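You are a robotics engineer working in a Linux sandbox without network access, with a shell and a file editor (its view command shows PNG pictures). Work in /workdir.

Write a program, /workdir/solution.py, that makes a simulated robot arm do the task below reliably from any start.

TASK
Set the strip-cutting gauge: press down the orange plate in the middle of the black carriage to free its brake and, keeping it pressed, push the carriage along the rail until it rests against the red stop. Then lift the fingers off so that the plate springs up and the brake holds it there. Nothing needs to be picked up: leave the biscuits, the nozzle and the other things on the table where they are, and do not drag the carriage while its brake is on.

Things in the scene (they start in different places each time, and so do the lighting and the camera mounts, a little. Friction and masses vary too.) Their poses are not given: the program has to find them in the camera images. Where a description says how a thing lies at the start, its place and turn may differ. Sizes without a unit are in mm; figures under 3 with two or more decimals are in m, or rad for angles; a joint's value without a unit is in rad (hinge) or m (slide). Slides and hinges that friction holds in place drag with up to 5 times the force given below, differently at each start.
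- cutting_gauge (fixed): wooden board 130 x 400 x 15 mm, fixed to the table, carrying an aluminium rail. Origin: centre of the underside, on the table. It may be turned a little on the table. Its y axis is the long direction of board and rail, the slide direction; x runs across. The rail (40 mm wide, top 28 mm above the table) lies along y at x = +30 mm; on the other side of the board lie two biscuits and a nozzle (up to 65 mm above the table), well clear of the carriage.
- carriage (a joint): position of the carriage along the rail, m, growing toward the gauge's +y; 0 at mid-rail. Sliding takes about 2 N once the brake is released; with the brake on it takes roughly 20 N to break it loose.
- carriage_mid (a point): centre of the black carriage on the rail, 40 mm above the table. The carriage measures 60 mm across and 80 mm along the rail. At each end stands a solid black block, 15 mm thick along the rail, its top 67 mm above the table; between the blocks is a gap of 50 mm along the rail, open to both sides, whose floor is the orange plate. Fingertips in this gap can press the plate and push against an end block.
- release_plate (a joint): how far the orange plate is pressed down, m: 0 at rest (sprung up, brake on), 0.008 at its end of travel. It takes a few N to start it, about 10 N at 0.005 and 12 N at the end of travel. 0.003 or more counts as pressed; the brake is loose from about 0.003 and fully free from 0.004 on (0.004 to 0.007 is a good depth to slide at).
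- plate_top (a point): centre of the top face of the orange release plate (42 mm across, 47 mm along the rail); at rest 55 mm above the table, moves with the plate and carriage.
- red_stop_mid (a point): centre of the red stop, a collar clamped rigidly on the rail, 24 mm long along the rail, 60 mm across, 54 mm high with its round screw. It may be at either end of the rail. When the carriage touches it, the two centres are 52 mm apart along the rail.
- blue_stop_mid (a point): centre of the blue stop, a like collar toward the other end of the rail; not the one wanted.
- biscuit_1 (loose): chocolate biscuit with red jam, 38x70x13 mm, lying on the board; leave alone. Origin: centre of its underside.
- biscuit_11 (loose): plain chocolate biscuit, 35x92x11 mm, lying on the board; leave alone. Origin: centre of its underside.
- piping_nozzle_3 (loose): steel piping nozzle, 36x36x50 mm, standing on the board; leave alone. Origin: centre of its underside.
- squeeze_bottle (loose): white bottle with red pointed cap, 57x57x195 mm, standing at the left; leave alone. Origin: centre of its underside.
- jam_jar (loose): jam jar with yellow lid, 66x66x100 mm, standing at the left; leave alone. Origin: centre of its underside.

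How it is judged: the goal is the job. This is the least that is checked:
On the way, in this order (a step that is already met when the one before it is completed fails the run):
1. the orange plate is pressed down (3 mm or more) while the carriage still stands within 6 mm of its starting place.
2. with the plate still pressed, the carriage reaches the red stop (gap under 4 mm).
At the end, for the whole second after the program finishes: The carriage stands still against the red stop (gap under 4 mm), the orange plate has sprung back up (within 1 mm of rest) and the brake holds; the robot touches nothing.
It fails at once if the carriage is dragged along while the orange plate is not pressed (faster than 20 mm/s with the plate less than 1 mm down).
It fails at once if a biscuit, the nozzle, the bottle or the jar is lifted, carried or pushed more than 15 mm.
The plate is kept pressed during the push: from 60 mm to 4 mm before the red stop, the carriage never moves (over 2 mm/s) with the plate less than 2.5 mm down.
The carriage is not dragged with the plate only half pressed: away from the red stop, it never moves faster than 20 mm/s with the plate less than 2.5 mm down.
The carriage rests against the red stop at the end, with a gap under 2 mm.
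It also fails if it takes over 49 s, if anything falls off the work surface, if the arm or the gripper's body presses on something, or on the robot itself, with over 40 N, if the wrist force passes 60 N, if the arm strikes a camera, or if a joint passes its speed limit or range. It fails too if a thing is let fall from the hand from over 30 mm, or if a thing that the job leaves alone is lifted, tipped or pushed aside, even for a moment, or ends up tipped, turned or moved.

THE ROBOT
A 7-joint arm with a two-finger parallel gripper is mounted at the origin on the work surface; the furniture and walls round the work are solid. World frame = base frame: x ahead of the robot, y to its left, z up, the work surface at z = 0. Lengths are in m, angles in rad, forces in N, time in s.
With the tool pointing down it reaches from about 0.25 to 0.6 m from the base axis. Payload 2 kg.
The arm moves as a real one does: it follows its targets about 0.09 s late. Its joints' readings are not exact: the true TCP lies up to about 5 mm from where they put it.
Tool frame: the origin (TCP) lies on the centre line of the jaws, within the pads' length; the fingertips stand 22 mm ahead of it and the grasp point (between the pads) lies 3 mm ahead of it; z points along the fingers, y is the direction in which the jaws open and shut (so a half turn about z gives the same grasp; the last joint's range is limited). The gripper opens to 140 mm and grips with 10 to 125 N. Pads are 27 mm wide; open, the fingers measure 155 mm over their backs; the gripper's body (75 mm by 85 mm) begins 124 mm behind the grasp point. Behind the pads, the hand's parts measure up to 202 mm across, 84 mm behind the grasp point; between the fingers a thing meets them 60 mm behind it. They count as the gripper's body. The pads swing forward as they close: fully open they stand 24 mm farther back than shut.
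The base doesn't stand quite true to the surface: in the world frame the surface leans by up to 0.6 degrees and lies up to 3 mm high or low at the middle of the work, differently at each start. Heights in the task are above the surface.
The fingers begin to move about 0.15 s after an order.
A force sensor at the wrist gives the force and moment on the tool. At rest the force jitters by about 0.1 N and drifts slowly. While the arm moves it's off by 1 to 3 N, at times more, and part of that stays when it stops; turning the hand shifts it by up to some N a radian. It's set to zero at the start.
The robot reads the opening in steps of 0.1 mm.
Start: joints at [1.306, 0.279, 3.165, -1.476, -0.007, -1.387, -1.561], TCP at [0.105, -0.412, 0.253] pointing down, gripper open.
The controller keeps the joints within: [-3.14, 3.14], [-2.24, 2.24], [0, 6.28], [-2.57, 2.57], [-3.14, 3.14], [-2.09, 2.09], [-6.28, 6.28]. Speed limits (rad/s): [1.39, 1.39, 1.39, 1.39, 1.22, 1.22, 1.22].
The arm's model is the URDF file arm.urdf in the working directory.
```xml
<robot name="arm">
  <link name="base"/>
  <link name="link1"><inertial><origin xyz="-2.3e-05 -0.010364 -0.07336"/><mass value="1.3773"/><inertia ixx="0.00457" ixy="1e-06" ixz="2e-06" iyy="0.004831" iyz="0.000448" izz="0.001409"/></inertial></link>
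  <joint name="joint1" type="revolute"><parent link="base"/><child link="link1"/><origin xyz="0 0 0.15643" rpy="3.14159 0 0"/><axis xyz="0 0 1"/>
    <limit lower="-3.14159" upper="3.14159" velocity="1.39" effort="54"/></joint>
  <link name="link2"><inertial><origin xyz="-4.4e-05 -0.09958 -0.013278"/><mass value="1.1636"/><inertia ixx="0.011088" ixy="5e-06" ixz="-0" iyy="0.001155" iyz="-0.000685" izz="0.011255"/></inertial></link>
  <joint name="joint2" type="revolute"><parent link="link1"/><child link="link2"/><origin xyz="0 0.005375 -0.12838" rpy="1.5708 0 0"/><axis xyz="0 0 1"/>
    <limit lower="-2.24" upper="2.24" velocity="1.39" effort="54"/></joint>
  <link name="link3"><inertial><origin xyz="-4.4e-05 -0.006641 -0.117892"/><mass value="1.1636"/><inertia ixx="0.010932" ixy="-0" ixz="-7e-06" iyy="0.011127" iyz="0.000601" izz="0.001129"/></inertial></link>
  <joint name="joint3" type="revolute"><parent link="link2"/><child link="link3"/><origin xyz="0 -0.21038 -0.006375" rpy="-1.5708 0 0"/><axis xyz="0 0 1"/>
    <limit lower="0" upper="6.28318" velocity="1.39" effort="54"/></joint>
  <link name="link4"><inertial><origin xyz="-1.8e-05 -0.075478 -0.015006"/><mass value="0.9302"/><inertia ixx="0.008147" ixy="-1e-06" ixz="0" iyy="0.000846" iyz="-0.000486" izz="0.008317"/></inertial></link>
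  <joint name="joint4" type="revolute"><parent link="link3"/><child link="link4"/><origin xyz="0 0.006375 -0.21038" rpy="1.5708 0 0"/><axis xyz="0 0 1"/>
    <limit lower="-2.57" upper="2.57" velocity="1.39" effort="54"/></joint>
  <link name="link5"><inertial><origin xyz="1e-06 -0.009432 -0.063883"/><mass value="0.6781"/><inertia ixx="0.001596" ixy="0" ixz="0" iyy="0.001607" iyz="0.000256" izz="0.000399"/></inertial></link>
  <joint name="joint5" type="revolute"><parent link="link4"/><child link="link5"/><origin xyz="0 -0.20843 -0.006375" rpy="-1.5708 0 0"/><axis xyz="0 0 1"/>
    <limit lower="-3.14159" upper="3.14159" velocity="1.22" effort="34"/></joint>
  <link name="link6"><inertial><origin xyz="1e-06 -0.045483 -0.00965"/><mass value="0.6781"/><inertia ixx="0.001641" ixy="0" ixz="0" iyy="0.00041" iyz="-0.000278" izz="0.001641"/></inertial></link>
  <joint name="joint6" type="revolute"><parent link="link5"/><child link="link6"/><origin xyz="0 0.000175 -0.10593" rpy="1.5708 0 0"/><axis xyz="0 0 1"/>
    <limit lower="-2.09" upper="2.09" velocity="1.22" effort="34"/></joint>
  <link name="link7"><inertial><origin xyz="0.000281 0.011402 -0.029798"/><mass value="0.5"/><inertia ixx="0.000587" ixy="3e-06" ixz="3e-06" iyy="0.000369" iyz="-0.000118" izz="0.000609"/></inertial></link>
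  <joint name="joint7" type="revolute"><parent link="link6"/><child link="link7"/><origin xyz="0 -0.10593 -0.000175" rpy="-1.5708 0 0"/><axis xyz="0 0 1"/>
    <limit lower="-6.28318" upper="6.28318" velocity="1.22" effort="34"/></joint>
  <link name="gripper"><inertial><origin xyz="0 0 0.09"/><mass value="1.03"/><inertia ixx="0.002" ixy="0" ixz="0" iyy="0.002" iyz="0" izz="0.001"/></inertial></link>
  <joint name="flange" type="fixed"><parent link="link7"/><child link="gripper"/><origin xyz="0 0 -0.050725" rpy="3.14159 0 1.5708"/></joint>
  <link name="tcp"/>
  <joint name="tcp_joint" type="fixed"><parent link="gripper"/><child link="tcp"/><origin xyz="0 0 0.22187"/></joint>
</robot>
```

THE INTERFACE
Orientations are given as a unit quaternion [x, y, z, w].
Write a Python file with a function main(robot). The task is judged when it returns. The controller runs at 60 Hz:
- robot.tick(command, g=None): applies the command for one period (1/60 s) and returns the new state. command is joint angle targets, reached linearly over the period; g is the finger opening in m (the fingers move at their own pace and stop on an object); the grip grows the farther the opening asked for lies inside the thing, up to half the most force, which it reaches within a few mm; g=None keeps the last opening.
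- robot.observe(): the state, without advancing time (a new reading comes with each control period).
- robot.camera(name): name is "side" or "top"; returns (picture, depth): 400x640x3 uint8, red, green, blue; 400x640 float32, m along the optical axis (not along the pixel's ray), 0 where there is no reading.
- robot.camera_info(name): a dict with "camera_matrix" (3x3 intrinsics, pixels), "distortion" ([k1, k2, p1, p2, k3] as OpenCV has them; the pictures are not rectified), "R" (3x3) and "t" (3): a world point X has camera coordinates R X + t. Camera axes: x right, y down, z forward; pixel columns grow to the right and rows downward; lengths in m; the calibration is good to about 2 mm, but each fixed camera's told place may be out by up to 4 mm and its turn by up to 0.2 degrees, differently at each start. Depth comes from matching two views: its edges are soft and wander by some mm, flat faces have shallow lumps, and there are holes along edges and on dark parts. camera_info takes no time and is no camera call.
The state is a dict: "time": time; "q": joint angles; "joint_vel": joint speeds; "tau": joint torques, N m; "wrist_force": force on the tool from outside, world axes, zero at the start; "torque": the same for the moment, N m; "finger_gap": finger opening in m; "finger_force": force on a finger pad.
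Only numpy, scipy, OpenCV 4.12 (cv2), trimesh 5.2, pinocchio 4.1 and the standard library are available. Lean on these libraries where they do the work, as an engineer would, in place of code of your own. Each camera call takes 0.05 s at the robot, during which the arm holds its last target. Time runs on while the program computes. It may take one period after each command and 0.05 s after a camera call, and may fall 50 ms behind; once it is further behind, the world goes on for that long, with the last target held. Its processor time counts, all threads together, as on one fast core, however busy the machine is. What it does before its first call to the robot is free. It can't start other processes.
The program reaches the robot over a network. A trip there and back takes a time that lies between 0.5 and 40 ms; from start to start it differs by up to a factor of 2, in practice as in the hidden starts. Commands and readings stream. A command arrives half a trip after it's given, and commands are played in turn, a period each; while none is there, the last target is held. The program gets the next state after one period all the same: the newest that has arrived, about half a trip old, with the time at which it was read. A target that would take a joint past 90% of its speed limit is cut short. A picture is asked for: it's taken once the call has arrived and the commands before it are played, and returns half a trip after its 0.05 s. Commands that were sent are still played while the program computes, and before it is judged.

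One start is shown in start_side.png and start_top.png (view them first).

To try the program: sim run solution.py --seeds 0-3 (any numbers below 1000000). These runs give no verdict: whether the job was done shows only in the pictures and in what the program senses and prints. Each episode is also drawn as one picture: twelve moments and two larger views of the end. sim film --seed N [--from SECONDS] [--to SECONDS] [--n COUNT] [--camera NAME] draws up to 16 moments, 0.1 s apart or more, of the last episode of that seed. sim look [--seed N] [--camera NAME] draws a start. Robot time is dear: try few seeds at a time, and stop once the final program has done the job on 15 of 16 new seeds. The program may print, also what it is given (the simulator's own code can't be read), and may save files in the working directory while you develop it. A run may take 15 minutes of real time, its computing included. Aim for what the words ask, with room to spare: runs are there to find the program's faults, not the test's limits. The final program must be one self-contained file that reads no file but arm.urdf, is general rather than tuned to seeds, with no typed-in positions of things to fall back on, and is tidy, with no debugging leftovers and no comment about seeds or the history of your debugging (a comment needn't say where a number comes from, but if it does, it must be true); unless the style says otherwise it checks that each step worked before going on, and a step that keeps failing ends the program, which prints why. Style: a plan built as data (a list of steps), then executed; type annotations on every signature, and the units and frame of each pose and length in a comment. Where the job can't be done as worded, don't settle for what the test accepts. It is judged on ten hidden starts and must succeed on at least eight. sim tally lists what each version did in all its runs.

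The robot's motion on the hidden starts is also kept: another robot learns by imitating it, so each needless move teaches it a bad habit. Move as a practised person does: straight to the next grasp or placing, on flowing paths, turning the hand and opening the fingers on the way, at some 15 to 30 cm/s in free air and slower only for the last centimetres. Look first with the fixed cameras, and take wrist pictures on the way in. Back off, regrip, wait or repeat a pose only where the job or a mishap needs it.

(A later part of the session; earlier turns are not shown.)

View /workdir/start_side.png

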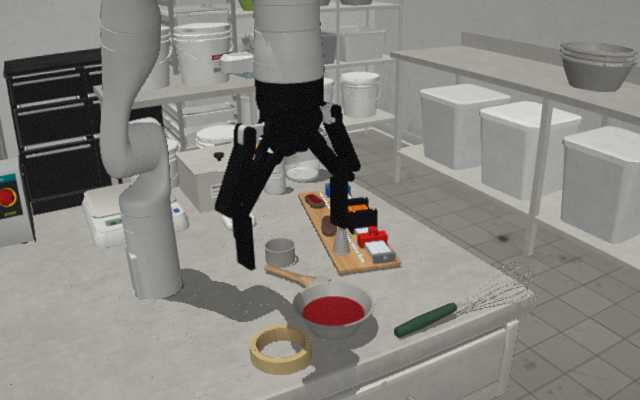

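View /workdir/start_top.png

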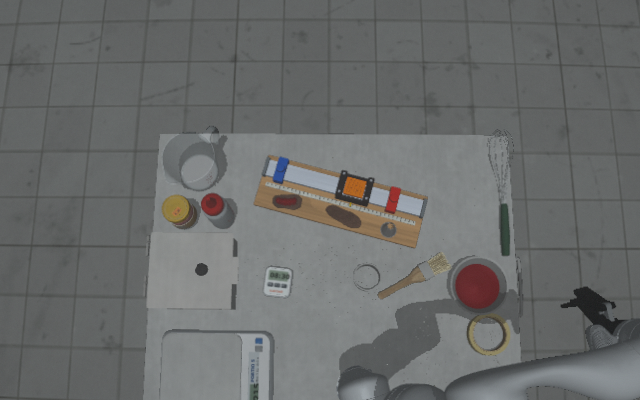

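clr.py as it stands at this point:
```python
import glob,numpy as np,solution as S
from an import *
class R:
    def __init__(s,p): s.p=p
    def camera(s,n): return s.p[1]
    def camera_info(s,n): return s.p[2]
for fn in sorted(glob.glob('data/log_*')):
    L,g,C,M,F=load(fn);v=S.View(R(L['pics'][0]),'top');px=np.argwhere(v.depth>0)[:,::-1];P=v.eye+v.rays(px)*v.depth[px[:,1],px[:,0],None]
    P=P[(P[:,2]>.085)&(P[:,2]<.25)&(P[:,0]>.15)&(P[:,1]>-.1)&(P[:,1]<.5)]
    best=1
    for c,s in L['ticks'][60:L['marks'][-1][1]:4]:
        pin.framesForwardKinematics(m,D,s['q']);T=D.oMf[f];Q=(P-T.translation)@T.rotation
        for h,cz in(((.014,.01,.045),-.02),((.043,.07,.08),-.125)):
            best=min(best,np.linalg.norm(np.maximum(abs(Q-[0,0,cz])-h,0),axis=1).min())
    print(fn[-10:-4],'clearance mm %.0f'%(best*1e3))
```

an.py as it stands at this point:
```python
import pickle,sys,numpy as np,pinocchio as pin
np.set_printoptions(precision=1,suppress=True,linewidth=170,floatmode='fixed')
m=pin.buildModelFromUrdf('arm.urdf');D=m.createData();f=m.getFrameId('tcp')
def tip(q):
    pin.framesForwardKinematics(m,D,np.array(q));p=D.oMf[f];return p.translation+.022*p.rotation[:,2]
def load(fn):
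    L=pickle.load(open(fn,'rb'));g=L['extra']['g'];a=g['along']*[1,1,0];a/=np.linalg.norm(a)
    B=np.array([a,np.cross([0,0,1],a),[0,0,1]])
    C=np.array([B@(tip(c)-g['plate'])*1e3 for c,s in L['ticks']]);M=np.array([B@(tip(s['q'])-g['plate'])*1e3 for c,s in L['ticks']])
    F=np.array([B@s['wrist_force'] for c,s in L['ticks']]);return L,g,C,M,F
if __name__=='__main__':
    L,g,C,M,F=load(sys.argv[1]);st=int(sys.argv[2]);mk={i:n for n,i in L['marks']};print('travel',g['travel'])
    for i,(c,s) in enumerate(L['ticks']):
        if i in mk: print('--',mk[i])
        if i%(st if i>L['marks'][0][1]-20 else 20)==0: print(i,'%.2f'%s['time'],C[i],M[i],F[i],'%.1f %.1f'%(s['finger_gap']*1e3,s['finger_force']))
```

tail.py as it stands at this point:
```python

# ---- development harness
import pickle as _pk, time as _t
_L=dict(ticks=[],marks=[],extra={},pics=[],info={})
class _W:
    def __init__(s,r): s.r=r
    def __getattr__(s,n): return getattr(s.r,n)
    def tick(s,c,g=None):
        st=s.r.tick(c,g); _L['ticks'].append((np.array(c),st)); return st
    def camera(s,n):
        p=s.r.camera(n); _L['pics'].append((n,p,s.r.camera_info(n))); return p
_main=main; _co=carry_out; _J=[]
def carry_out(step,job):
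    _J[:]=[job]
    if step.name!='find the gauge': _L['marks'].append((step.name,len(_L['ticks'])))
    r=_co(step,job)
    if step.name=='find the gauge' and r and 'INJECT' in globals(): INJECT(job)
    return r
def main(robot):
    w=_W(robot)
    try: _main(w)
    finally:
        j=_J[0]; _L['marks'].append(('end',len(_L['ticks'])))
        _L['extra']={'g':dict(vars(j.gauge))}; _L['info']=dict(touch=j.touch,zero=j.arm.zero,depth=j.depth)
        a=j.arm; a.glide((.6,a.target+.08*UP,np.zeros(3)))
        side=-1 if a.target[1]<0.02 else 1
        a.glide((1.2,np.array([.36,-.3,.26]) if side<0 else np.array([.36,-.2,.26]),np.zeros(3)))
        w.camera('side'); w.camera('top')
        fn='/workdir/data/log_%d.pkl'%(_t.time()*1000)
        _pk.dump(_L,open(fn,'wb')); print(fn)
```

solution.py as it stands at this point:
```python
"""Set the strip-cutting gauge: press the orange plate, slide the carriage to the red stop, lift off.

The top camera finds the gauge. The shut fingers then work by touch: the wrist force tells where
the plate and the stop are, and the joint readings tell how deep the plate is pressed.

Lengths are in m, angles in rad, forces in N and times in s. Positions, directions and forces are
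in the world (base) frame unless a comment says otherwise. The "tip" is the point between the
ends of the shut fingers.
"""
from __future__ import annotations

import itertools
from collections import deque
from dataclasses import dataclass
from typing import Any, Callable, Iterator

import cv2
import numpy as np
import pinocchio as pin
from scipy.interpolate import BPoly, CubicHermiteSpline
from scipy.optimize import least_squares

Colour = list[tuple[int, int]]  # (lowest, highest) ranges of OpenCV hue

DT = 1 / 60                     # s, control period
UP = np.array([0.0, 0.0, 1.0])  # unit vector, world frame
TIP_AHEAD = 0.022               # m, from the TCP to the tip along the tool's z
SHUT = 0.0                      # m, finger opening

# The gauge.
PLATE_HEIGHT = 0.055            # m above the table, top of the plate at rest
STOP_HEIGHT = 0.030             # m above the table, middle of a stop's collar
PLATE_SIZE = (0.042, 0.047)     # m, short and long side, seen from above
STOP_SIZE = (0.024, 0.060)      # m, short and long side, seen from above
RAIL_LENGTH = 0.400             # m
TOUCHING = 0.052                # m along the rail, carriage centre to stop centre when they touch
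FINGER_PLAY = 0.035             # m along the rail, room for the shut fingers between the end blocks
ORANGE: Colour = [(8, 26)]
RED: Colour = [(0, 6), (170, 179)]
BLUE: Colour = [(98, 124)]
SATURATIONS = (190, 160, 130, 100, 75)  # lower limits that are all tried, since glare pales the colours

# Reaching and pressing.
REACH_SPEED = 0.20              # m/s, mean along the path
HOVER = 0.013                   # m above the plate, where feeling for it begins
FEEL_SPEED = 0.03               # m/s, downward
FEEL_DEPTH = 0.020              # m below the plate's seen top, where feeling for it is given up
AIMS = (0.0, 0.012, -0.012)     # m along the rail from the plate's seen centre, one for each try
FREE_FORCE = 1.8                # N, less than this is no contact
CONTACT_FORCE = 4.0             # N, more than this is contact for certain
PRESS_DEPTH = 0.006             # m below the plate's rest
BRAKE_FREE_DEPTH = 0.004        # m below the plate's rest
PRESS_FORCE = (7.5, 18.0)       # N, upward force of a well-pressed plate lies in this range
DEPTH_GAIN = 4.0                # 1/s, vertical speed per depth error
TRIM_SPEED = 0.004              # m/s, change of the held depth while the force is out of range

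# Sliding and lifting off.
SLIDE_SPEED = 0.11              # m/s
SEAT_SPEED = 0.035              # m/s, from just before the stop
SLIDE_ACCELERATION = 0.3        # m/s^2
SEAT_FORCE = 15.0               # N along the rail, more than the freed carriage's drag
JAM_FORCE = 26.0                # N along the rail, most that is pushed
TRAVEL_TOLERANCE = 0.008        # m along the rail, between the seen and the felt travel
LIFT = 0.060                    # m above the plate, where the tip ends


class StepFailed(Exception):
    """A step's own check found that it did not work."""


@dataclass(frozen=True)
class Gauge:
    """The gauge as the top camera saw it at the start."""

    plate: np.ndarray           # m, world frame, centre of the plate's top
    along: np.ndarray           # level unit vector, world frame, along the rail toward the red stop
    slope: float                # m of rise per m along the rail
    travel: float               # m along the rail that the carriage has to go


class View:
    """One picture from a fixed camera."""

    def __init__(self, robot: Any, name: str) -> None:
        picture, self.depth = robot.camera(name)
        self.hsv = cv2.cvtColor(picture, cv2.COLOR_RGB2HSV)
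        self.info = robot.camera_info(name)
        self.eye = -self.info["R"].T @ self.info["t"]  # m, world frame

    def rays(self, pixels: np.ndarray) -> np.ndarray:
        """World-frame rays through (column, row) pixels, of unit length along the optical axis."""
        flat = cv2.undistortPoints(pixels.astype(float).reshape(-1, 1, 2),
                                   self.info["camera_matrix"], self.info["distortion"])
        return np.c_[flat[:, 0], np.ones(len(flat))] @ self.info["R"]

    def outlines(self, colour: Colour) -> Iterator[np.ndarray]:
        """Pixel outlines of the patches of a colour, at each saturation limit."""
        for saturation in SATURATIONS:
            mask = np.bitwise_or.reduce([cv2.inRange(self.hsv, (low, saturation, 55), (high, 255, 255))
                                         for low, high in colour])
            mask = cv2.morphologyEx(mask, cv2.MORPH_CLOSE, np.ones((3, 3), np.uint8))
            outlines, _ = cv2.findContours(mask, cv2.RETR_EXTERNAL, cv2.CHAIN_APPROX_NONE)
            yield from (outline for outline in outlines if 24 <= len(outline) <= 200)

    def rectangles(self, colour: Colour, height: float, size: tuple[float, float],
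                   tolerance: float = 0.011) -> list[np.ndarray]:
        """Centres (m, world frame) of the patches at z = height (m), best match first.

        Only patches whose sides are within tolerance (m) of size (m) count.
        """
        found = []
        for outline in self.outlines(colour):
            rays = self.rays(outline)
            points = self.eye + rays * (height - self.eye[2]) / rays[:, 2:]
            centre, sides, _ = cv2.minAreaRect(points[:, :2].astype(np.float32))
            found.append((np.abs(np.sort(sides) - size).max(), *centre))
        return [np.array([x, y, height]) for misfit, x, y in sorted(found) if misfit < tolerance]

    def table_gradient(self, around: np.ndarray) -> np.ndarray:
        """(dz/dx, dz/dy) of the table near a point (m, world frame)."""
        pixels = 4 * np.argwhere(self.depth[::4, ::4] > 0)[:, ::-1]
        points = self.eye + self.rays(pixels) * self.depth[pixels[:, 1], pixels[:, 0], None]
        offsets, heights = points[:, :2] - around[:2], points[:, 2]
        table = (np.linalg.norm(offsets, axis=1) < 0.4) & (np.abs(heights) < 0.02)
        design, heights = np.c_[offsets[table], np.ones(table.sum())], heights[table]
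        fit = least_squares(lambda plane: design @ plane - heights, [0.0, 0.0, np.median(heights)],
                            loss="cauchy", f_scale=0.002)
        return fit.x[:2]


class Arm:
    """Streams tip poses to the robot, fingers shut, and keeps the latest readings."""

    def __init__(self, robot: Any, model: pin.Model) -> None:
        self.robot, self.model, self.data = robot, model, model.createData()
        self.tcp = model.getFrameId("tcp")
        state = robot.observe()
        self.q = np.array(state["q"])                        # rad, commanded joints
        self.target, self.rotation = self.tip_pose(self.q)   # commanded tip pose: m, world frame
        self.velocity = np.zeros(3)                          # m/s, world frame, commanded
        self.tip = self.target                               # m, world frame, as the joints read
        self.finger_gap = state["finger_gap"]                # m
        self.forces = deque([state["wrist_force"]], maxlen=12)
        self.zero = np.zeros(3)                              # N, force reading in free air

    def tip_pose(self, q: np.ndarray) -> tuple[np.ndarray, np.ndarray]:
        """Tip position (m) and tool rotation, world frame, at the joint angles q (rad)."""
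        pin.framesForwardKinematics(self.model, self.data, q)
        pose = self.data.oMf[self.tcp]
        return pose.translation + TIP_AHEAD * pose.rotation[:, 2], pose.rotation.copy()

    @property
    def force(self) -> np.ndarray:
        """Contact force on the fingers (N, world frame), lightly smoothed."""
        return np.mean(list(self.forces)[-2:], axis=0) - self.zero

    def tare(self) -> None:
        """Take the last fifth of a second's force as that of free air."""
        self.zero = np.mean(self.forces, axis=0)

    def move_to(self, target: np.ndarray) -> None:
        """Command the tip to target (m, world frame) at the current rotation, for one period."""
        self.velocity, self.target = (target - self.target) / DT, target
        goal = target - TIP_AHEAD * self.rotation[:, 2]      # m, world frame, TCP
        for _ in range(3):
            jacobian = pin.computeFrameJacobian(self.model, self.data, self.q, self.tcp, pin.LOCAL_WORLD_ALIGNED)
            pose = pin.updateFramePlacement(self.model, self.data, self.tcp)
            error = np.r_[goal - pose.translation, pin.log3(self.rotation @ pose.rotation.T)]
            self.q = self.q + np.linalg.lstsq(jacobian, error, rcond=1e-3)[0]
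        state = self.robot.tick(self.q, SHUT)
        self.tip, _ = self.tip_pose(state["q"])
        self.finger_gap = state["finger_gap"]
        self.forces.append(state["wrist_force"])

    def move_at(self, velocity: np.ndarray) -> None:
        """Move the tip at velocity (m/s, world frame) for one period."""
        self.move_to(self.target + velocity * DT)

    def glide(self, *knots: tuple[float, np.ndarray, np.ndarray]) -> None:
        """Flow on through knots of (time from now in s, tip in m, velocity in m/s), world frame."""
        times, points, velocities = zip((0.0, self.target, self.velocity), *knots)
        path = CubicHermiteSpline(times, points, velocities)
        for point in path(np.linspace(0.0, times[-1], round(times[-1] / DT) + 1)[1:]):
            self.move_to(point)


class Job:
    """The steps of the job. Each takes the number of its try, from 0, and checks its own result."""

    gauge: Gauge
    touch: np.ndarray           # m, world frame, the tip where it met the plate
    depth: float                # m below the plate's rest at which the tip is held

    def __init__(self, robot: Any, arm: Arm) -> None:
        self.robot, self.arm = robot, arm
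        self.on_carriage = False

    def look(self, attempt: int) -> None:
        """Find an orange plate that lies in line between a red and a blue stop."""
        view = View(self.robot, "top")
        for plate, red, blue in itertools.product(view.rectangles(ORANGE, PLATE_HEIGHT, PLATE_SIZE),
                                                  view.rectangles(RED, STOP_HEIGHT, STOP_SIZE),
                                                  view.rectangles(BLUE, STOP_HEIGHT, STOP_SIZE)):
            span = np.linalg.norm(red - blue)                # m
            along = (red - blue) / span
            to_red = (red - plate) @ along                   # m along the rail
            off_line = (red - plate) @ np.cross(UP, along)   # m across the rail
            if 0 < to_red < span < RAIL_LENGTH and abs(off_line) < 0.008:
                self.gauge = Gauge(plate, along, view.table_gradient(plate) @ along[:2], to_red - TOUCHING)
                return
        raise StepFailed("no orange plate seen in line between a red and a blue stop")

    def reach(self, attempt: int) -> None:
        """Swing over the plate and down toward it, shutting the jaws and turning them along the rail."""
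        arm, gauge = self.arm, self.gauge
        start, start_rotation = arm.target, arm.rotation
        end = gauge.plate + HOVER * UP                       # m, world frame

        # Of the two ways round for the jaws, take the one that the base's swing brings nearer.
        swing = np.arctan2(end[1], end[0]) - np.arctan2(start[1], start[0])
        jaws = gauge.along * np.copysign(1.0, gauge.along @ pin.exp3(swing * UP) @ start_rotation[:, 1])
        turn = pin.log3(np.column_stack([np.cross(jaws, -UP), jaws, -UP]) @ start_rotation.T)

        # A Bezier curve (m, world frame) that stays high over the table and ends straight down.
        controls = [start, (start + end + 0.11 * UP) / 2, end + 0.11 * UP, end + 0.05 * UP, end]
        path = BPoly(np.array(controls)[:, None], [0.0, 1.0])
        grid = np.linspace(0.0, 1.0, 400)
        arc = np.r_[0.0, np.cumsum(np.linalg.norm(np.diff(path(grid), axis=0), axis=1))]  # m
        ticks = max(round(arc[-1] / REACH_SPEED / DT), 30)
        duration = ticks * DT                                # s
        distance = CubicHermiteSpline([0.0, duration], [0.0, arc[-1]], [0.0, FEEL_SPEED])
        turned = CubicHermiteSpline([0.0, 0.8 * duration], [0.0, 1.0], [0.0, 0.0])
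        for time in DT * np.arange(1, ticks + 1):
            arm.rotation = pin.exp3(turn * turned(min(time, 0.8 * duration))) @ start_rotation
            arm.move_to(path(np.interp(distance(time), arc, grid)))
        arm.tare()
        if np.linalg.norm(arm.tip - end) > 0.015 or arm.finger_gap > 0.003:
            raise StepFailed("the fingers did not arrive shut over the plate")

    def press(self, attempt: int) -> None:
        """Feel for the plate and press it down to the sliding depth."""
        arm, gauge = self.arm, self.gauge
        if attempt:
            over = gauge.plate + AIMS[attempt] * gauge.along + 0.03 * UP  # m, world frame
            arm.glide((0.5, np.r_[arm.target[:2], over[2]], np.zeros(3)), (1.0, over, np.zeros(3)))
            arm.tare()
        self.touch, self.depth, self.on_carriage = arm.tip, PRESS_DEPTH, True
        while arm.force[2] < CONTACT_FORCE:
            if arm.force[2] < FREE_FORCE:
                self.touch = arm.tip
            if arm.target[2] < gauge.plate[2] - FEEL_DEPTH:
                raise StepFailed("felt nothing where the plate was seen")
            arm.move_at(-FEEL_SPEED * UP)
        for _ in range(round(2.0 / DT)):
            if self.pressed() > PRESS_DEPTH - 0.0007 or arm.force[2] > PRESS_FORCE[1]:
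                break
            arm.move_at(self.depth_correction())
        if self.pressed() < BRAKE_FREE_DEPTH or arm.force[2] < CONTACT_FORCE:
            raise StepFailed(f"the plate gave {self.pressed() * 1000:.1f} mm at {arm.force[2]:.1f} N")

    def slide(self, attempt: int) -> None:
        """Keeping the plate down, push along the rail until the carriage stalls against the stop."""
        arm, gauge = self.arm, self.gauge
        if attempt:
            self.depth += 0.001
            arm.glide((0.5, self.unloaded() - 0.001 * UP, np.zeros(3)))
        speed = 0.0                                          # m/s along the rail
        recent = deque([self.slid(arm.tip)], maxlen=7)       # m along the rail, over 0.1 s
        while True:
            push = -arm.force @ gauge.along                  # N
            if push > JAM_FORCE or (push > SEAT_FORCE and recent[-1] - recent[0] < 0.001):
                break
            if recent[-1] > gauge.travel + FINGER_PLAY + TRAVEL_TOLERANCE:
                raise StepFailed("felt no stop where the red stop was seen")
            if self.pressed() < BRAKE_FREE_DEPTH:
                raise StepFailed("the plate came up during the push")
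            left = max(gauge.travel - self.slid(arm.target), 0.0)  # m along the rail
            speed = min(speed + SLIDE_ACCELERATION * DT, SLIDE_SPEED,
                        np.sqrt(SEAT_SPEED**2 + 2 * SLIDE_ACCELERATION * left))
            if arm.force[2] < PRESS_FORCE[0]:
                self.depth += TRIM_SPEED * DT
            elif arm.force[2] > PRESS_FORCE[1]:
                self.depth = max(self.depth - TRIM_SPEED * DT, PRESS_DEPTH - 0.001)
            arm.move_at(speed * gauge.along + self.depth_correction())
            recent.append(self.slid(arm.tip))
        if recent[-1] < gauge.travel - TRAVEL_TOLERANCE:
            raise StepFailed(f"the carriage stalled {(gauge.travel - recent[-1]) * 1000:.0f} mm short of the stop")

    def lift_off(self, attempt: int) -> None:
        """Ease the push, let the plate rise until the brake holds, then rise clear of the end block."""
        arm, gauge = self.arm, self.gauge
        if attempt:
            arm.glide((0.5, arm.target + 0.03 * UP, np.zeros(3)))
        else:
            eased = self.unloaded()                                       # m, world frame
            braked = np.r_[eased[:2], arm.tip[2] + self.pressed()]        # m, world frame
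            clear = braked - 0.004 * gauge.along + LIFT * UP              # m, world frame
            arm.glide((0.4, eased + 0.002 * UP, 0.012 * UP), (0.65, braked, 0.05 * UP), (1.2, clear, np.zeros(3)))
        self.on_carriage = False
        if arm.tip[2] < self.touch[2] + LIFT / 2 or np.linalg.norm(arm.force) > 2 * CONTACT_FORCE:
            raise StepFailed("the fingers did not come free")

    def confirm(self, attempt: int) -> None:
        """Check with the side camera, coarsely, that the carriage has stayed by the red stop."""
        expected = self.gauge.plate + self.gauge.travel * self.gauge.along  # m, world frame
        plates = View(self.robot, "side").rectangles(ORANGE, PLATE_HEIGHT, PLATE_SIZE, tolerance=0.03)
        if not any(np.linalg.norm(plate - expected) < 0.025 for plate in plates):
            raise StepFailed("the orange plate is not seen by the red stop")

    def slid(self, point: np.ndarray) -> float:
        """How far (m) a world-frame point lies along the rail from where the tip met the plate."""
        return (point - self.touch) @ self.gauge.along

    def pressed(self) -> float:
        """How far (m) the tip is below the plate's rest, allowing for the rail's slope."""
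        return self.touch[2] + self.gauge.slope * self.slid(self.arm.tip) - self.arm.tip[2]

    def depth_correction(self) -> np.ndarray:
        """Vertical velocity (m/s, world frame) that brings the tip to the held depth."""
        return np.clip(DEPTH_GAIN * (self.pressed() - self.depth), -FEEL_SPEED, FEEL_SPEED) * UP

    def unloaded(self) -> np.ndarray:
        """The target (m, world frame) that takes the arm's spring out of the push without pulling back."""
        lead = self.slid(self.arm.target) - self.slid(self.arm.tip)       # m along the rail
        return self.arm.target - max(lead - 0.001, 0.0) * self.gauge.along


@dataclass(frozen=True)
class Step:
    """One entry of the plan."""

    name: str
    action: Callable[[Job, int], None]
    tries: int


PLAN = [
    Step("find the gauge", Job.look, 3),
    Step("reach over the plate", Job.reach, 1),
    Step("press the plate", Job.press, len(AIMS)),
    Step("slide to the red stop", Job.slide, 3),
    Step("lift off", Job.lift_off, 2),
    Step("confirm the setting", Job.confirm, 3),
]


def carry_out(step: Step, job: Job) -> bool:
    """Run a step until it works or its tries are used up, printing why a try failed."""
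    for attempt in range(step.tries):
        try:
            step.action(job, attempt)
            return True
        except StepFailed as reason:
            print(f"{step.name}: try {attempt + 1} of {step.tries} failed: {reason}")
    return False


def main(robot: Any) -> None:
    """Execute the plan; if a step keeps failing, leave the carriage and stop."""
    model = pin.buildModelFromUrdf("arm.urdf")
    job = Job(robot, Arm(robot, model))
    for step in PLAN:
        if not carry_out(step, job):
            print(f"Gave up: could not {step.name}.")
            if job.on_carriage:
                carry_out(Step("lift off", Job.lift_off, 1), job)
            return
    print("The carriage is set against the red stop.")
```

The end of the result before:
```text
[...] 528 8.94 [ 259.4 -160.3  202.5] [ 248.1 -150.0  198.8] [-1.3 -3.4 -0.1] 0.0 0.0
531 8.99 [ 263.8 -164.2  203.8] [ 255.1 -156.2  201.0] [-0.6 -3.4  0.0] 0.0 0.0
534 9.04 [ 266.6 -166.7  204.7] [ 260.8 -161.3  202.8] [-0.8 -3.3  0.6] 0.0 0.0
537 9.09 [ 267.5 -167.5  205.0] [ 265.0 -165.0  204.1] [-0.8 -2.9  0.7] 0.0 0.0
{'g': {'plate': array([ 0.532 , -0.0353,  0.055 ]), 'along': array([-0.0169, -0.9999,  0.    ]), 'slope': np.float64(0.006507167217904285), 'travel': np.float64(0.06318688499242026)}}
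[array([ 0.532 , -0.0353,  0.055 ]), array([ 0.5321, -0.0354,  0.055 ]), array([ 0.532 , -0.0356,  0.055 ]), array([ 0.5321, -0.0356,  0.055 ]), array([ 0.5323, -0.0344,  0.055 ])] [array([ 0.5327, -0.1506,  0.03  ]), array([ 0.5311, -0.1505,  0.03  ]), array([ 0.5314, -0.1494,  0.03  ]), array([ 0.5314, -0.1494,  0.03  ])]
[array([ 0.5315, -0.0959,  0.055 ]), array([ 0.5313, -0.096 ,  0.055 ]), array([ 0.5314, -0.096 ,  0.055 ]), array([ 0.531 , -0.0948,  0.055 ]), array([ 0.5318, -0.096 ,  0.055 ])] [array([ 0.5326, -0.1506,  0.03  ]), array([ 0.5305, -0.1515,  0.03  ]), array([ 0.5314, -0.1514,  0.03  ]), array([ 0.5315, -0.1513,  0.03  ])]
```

```bash
cd /workdir; python3 - <<'E'
s=open('solution.py').read()
s=s.replace('''        fit = least_squares(lambda plane: design @ plane - heights, [0.0, 0.0, np.median(heights)],
                            loss="cauchy", f_scale=0.002)
        return fit.x[:2]
''','''
        def misfit(plane: np.ndarray) -> np.ndarray:
            return design @ plane - heights                  # m

        return least_squares(misfit, [0.0, 0.0, np.median(heights)], loss="cauchy", f_scale=0.002).x[:2]
''')
s=s.replace('''        offsets, heights = points[:, :2] - around[:2], points[:, 2]
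''','''        offsets, heights = points[:, :2] - around[:2], points[:, 2]  # m, world frame
''')
s=s.replace('''        start, start_rotation = arm.target, arm.rotation
''','''        start, start_rotation = arm.target, arm.rotation     # m, world frame
''')
open('solution.py','w').write(s)
E
sed -i 's/a.glide((1.2,/a.glide((2.2,/' tail.py
mv data/log_* old/; cat solution.py tail.py > dev.py; sim run dev.py --seeds 1000-1007 | grep -v drawn; python3 summ.py; python3 clr.py; sim run solution.py --seeds 1008-1015
```

View /workdir/pics/ends.png

```text
seed 1000: ran (12.02 s)
  peaks (forces smoothed over 0.04 s; joint_speed as a share of its limit): {'wrist_N': 19.54, 'joint_speed': 0.45}
  printed:
    The carriage is set against the red stop.
    /workdir/data/log_1799214408226.pkl
seed 1001: ran (11.27 s)
  peaks (forces smoothed over 0.04 s; joint_speed as a share of its limit): {'wrist_N': 22.86, 'joint_speed': 0.44}
  printed:
    The carriage is set against the red stop.
    /workdir/data/log_1799214412396.pkl
seed 1002: ran (11.33 s)
  peaks (forces smoothed over 0.04 s; joint_speed as a share of its limit): {'wrist_N': 22.18, 'joint_speed': 0.45}
  printed:
    The carriage is set against the red stop.
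    /workdir/data/log_1799214411614.pkl
seed 1003: ran (12.02 s)
  peaks (forces smoothed over 0.04 s; joint_speed as a share of its limit): {'wrist_N': 20.97, 'joint_speed': 0.44}
  printed:
    The carriage is set against the red stop.
    /workdir/data/log_1799214408642.pkl
seed 1004: ran (11.69 s)
  peaks (forces smoothed over 0.04 s; joint_speed as a share of its limit): {'wrist_N': 21.11, 'joint_speed': 0.45}
  printed:
    The carriage is set against the red stop.
    /workdir/data/log_1799214425175.pkl
seed 1005: ran (12.66 s)
  peaks (forces smoothed over 0.04 s; joint_speed as a share of its limit): {'wrist_N': 23.34, 'joint_speed': 0.66}
  printed:
    The carriage is set against the red stop.
    /workdir/data/log_1799214427427.pkl
seed 1006: ran (11.53 s)
  peaks (forces smoothed over 0.04 s; joint_speed as a share of its limit): {'wrist_N': 19.41, 'joint_speed': 0.45}
  printed:
    The carriage is set against the red stop.
    /workdir/data/log_1799214426963.pkl
seed 1007: ran (12.12 s)
  peaks (forces smoothed over 0.04 s; joint_speed as a share of its limit): {'wrist_N': 23.65, 'joint_speed': 0.57}
  printed:
    The carriage is set against the red stop.
    /workdir/data/log_1799214428724.pkl
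8 run
408226 T 3.4/4.5/6.5/7.8 touchz -0.3 travel 97 extra 18.3 depth 5.2..6.3 Fz 7.5..11.4 drag 4.4 peak 18.5 pull 1.4 gaps 0 short -0.0 vq 0.44 side 9
408642 T 3.4/4.4/6.6/7.8 touchz 0.7 travel 98 extra 20.3 depth 5.4..5.9 Fz 9.8..11.8 drag 6.3 peak 17.8 pull 1.2 gaps 0 short 0.5 vq 0.43 side 10
411614 T 3.0/3.9/5.9/7.1 touchz 1.7 travel 68 extra 23.0 depth 5.4..6.0 Fz 9.5..12.4 drag 5.1 peak 18.8 pull 0.8 gaps 0 short 0.5 vq 0.41 side 10
412396 T 2.9/4.0/5.8/7.1 touchz -1.8 travel 93 extra 12.3 depth 5.4..6.2 Fz 8.7..13.5 drag 6.3 peak 18.1 pull 0.7 gaps 0 short 1.6 vq 0.39 side 7
425175 T 2.9/3.9/6.2/7.5 touchz -1.3 travel 105 extra 24.2 depth 5.4..6.3 Fz 9.0..12.0 drag 4.6 peak 17.9 pull 0.6 gaps 0 short 0.7 vq 0.39 side 8
426963 T 3.0/4.0/6.1/7.3 touchz 1.2 travel 89 extra 19.1 depth 5.4..6.0 Fz 8.4..10.9 drag 6.2 peak 17.9 pull 0.9 gaps 0 short 0.3 vq 0.40 side 5
427427 T 3.7/4.8/7.2/8.4 touchz -0.8 travel 112 extra 26.8 depth 5.4..6.6 Fz 8.8..13.9 drag 6.0 peak 18.3 pull 1.0 gaps 0 short -0.1 vq 0.44 side 18
428724 T 3.4/4.5/6.7/7.9 touchz 0.2 travel 105 extra 22.5 depth 5.4..6.7 Fz 9.0..14.2 drag 3.5 peak 18.3 pull 0.3 gaps 0 short 0.8 vq 0.43 side 9
408226 clearance mm 135
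408642 clearance mm 160
411614 clearance mm 143
412396 clearance mm 256
425175 clearance mm 148
426963 clearance mm 280
427427 clearance mm 28
428724 clearance mm 76
seed 1008: ran (8.82 s)
  peaks (forces smoothed over 0.04 s; joint_speed as a share of its limit): {'wrist_N': 24.02, 'joint_speed': 0.43}
  printed:
    The carriage is set against the red stop.
seed 1009: ran (8.77 s)
  peaks (forces smoothed over 0.04 s; joint_speed as a share of its limit): {'wrist_N': 23.37, 'joint_speed': 0.39}
  printed:
    The carriage is set against the red stop.
seed 1010: ran (8.66 s)
  peaks (forces smoothed over 0.04 s; joint_speed as a share of its limit): {'wrist_N': 22.82, 'joint_speed': 0.44}
  printed:
    The carriage is set against the red stop.
seed 1011: ran (8.93 s)
  peaks (forces smoothed over 0.04 s; joint_speed as a share of its limit): {'wrist_N': 22.66, 'joint_speed': 0.4}
  printed:
    The carriage is set against the red stop.
seed 1012: ran (9.29 s)
  peaks (forces smoothed over 0.04 s; joint_speed as a share of its limit): {'wrist_N': 23.56, 'joint_speed': 0.43}
  printed:
    confirm the setting: try 1 of 3 failed: the orange plate is not seen by the red stop
    confirm the setting: try 2 of 3 failed: the orange plate is not seen by the red stop
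    confirm the setting: try 3 of 3 failed: the orange plate is not seen by the red stop
    Gave up: could not confirm the setting.
seed 1013: ran (8.88 s)
  peaks (forces smoothed over 0.04 s; joint_speed as a share of its limit): {'wrist_N': 23.59, 'joint_speed': 0.4}
  printed:
    The carriage is set against the red stop.
seed 1014: ran (8.37 s)
  peaks (forces smoothed over 0.04 s; joint_speed as a share of its limit): {'wrist_N': 21.42, 'joint_speed': 0.39}
  printed:
    The carriage is set against the red stop.
seed 1015: ran (8.99 s)
  peaks (forces smoothed over 0.04 s; joint_speed as a share of its limit): {'wrist_N': 22.97, 'joint_speed': 0.42}
  printed:
    The carriage is set against the red stop.
seed 1008 drawn, picture: /workdir/pics/film_33_1008.png
seed 1009 drawn, picture: /workdir/pics/film_33_1009.png
seed 1010 drawn, picture: /workdir/pics/film_33_1010.png
seed 1011 drawn, picture: /workdir/pics/film_33_1011.png
seed 1012 drawn, picture: /workdir/pics/film_33_1012.png
seed 1013 drawn, picture: /workdir/pics/film_33_1013.png
seed 1014 drawn, picture: /workdir/pics/film_33_1014.png
seed 1015 drawn, picture: /workdir/pics/film_33_1015.png
8 run
```

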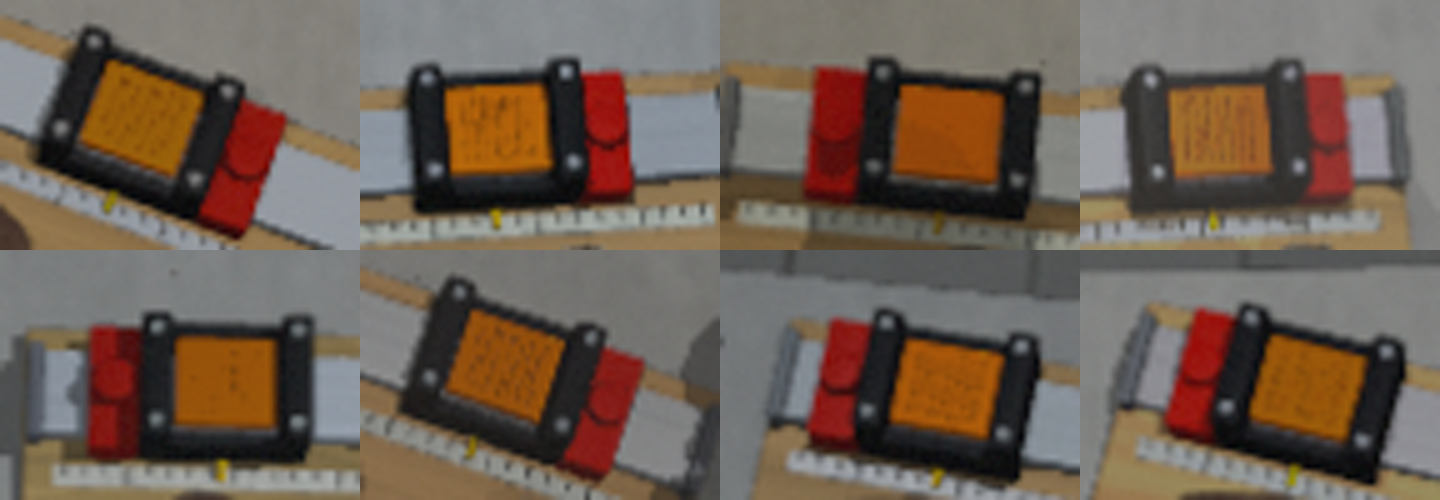

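View /workdir/pics/film_33_1012.png

```bash
cd /workdir; cp pics/film_*_1005.png pics/f1005.png; python3 an.py data/log_1799214427427.pkl 5 | sed -n '/-- press/,/-- end/p'
python3 - <<'E'
import cv2,numpy as np
L=[cv2.imread(f'pics/film_33_{s}.png') for s in range(1008,1016)]
T=[np.hstack([cv2.resize(i[790:960,190:470],None,fx=1.4,fy=1.4),cv2.resize(i[830:1000,840:1060],None,fx=1.4,fy=1.4)]) for i in L]
cv2.imwrite('pics/bare.png',np.vstack([np.hstack(T[i:i+2]) for i in range(0,8,2)]))
E
```

View /workdir/pics/f1005.png

View /workdir/pics/bare.png

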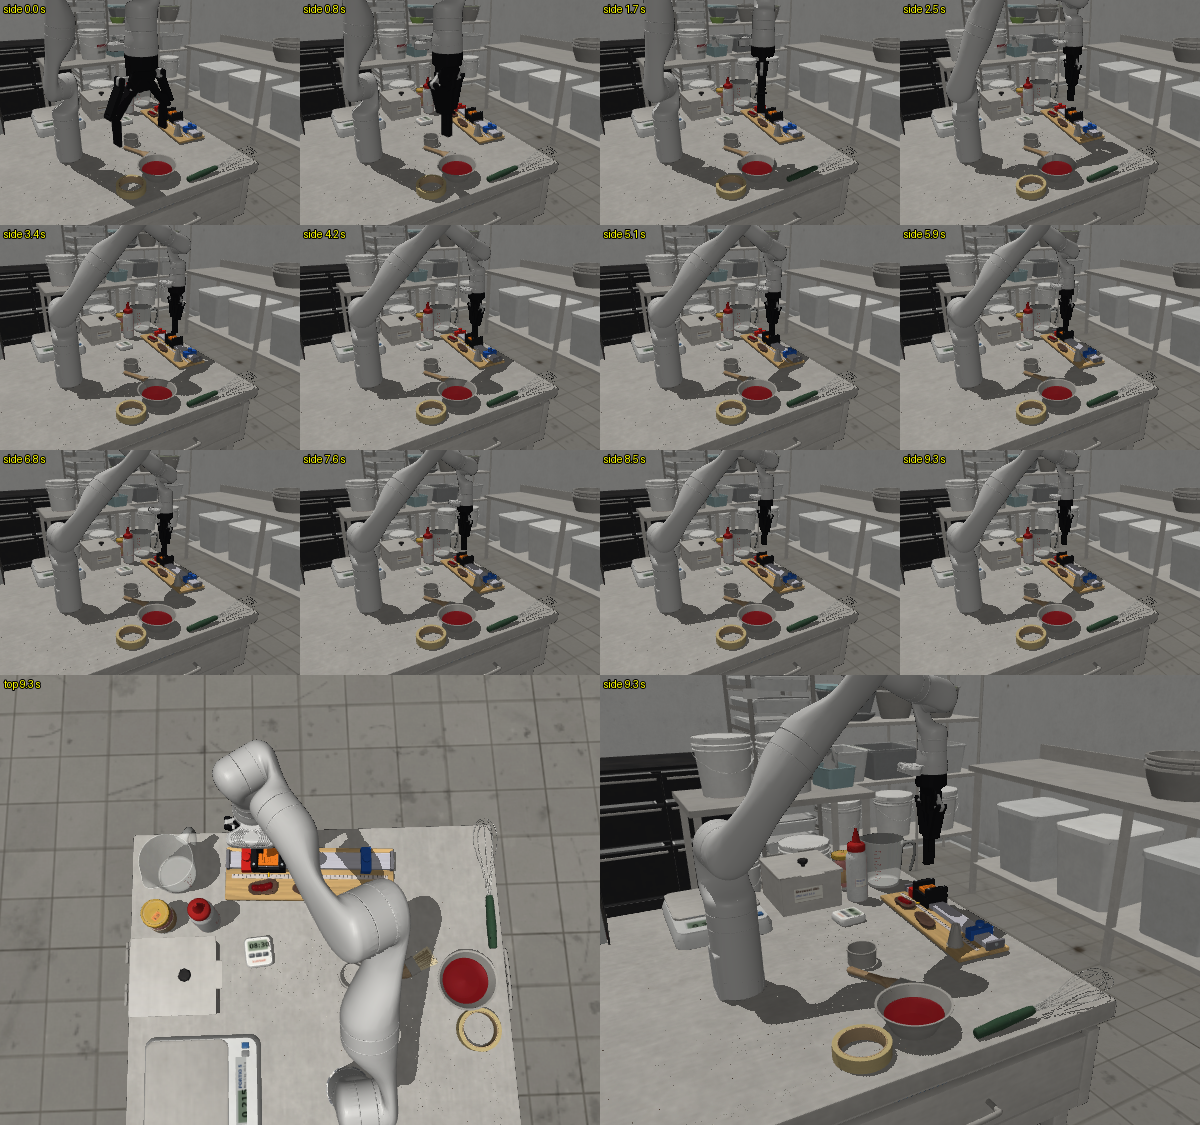

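```text
-- press the plate
215 3.66 [-0.0 -0.0 12.5] [ 0.1  0.3 15.8] [-1.5 -0.8 -1.0] 0.0 0.0
220 3.74 [-0.0 -0.0 10.0] [ 0.0  0.3 12.4] [-1.5 -0.6 -0.2] 0.0 0.0
225 3.83 [ 0.0 -0.0  7.5] [0.0 0.2 9.9] [-1.5 -0.3  0.2] 0.0 0.0
230 3.91 [ 0.0 -0.0  5.0] [0.0 0.1 7.6] [-1.1 -0.5  0.0] 0.0 0.0
235 3.99 [-0.0  0.0  2.5] [0.0 0.0 5.2] [-1.3 -0.5 -0.1] 0.0 0.0
240 4.08 [-0.0  0.0 -0.0] [0.0 0.0 2.7] [-1.1 -0.4  0.1] 0.0 0.0
245 4.16 [-0.0 -0.0 -2.5] [ 0.0 -0.0  0.2] [-1.2 -0.4 -0.2] 0.0 0.0
250 4.24 [-0.0 -0.0 -4.8] [ 0.0 -0.1 -2.0] [-1.9  0.9  5.5] 0.0 2.6
255 4.33 [-0.0 -0.0 -6.3] [ 0.0 -0.2 -3.3] [-2.2  2.4  7.3] 0.0 3.7
260 4.41 [-0.0  0.0 -7.3] [ 0.1 -0.2 -4.2] [-2.3  3.0  9.0] 0.0 4.4
265 4.49 [ 0.0  0.0 -8.1] [ 0.2 -0.3 -4.8] [-2.2  3.0  9.0] 0.0 4.5
270 4.58 [-0.0  0.0 -8.7] [ 0.2 -0.2 -5.3] [-2.5  3.5  9.8] 0.0 4.8
275 4.66 [ 0.0 -0.0 -9.1] [ 0.2 -0.2 -5.7] [-2.7  3.6 10.2] 0.0 5.1
280 4.74 [-0.0  0.0 -9.4] [ 0.2 -0.3 -6.1] [-2.6  3.1  9.5] 0.0 4.7
-- slide to the red stop
285 4.83 [ 1.2  0.0 -9.6] [ 0.2 -0.3 -6.4] [-2.9  3.5 10.0] 0.0 4.9
290 4.91 [ 4.6  0.0 -9.7] [ 0.5 -0.2 -6.6] [-5.5  3.6 10.2] 0.0 5.1
295 4.99 [10.0 -0.0 -9.7] [ 1.3 -0.2 -6.9] [-8.0  4.1 10.8] 0.0 5.3
300 5.08 [17.5  0.0 -9.6] [ 5.1 -0.3 -7.1] [-7.6  3.6  9.7] 0.0 4.8
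305 5.16 [26.6 -0.0 -9.4] [11.8 -0.3 -7.2] [-8.0  4.0 10.1] 0.0 4.8
310 5.24 [35.8 -0.0 -9.2] [20.6 -0.3 -7.1] [-7.4  3.5  9.5] 0.0 4.8
315 5.33 [44.9 -0.0 -9.1] [30.0 -0.2 -7.0] [-7.7  4.2  9.3] 0.0 4.7
320 5.41 [54.1 -0.0 -8.9] [39.4 -0.2 -6.8] [-7.6  4.3  9.2] 0.0 4.7
325 5.49 [63.3 -0.0 -8.8] [48.7 -0.2 -6.7] [-7.5  4.8  8.9] 0.0 4.6
330 5.58 [72.4 -0.0 -8.7] [58.0 -0.2 -6.5] [-7.0  4.0  9.0] 0.0 4.6
335 5.66 [81.6 -0.0 -8.6] [67.2 -0.2 -6.4] [-8.2  4.2  8.6] 0.0 4.6
340 5.74 [90.8 -0.0 -8.5] [76.4 -0.1 -6.3] [-7.6  4.0  9.0] 0.0 4.6
345 5.83 [99.5 -0.0 -8.4] [85.7 -0.1 -6.2] [-7.2  3.8  9.1] 0.0 4.5
350 5.91 [106.4  -0.0  -8.3] [94.6 -0.1 -6.1] [-6.9  4.2  9.2] 0.0 4.5
355 5.99 [111.0  -0.0  -8.2] [102.1  -0.1  -6.0] [-6.5  3.9  8.6] 0.0 4.5
360 6.08 [114.0  -0.0  -8.2] [107.4  -0.1  -5.8] [-6.6  4.4  8.6] 0.0 4.4
365 6.16 [117.0  -0.0  -8.2] [110.8  -0.0  -5.8] [-6.8  3.8  8.7] 0.0 4.5
370 6.24 [119.9  -0.0  -8.1] [113.5  -0.0  -5.8] [-6.7  4.1  9.0] 0.0 4.5
375 6.33 [122.8  -0.0  -8.1] [115.2  -0.6  -5.8] [-8.7  2.9  8.8] -0.0 4.4
380 6.41 [125.7  -0.0  -8.1] [117.3  -1.3  -5.7] [-8.9  2.2  8.2] -0.0 4.3
385 6.49 [128.6  -0.0  -8.1] [119.7  -1.9  -5.6] [-9.9  2.0  9.3] -0.0 4.7
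390 6.58 [131.5  -0.0  -8.1] [122.1  -2.4  -5.4] [-9.6  1.6  9.1] -0.0 4.6
395 6.66 [134.5  -0.0  -8.2] [124.6  -2.9  -5.3] [-10.0   1.1   9.4] -0.0 4.6
400 6.74 [137.4  -0.0  -8.3] [127.2  -3.2  -5.3] [-10.5   1.2   9.1] 0.0 4.6
405 6.83 [140.3  -0.0  -8.4] [129.9  -3.5  -5.3] [-10.1   0.8   9.5] 0.0 4.6
410 6.91 [143.2  -0.0  -8.5] [132.6  -3.7  -5.4] [-10.2   0.7   9.1] 0.0 4.6
415 6.99 [146.1  -0.0  -8.5] [135.4  -3.9  -5.4] [-10.6   0.2   8.9] 0.0 4.6
420 7.08 [149.0  -0.0  -8.6] [138.2  -4.1  -5.4] [-14.6   1.1  10.0] 0.0 7.3
425 7.16 [152.0  -0.0  -8.6] [138.4  -4.0  -5.4] [-16.6   2.8  12.9] -0.0 8.9
-- lift off
430 7.24 [153.2  -0.0  -8.5] [138.6  -4.0  -5.4] [-19.4   3.9  14.6] -0.0 11.3
435 7.33 [150.4  -0.0  -8.4] [138.4  -4.1  -5.4] [-18.1   3.5  13.5] -0.0 11.1
440 7.41 [145.8  -0.0  -8.0] [138.1  -4.1  -5.4] [-12.7   1.7   9.7] -0.0 8.3
445 7.49 [141.4  -0.0  -7.4] [137.6  -4.0  -5.2] [-7.0 -0.8  7.8] -0.0 4.8
450 7.58 [139.4  -0.0  -6.6] [137.2  -4.0  -4.0] [-4.4 -1.2  8.6] -0.0 4.0
455 7.66 [139.4  -0.0  -5.2] [137.1  -4.0  -2.7] [-4.0 -1.3  6.7] -0.0 3.5
460 7.74 [139.4  -0.0  -2.9] [137.1  -3.9  -1.6] [-3.9 -1.9  4.9] -0.0 2.7
465 7.83 [139.4  -0.0   0.5] [137.1  -3.8  -0.1] [-3.3 -2.4  2.6] -0.0 1.3
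470 7.91 [139.2  -0.0   7.2] [137.4  -2.1   1.6] [-2.6 -0.9 -1.7] -0.0 0.5
475 7.99 [138.5  -0.0  17.8] [137.4  -0.5   6.5] [-2.1 -0.2 -2.4] -0.0 0.4
480 8.07 [137.7  -0.0  30.2] [137.5   0.2  15.9] [-1.5  0.3 -1.0] -0.0 0.0
485 8.16 [136.8  -0.0  42.5] [137.4   0.3  28.3] [-1.8 -0.0 -0.5] -0.0 0.0
490 8.24 [136.0  -0.0  52.9] [136.8   0.1  40.9] [-1.1  0.6  0.3] -0.0 0.0
495 8.32 [135.5  -0.0  59.3] [136.2  -0.2  51.9] [-0.6 -1.0  1.1] -0.0 0.0
-- end
```

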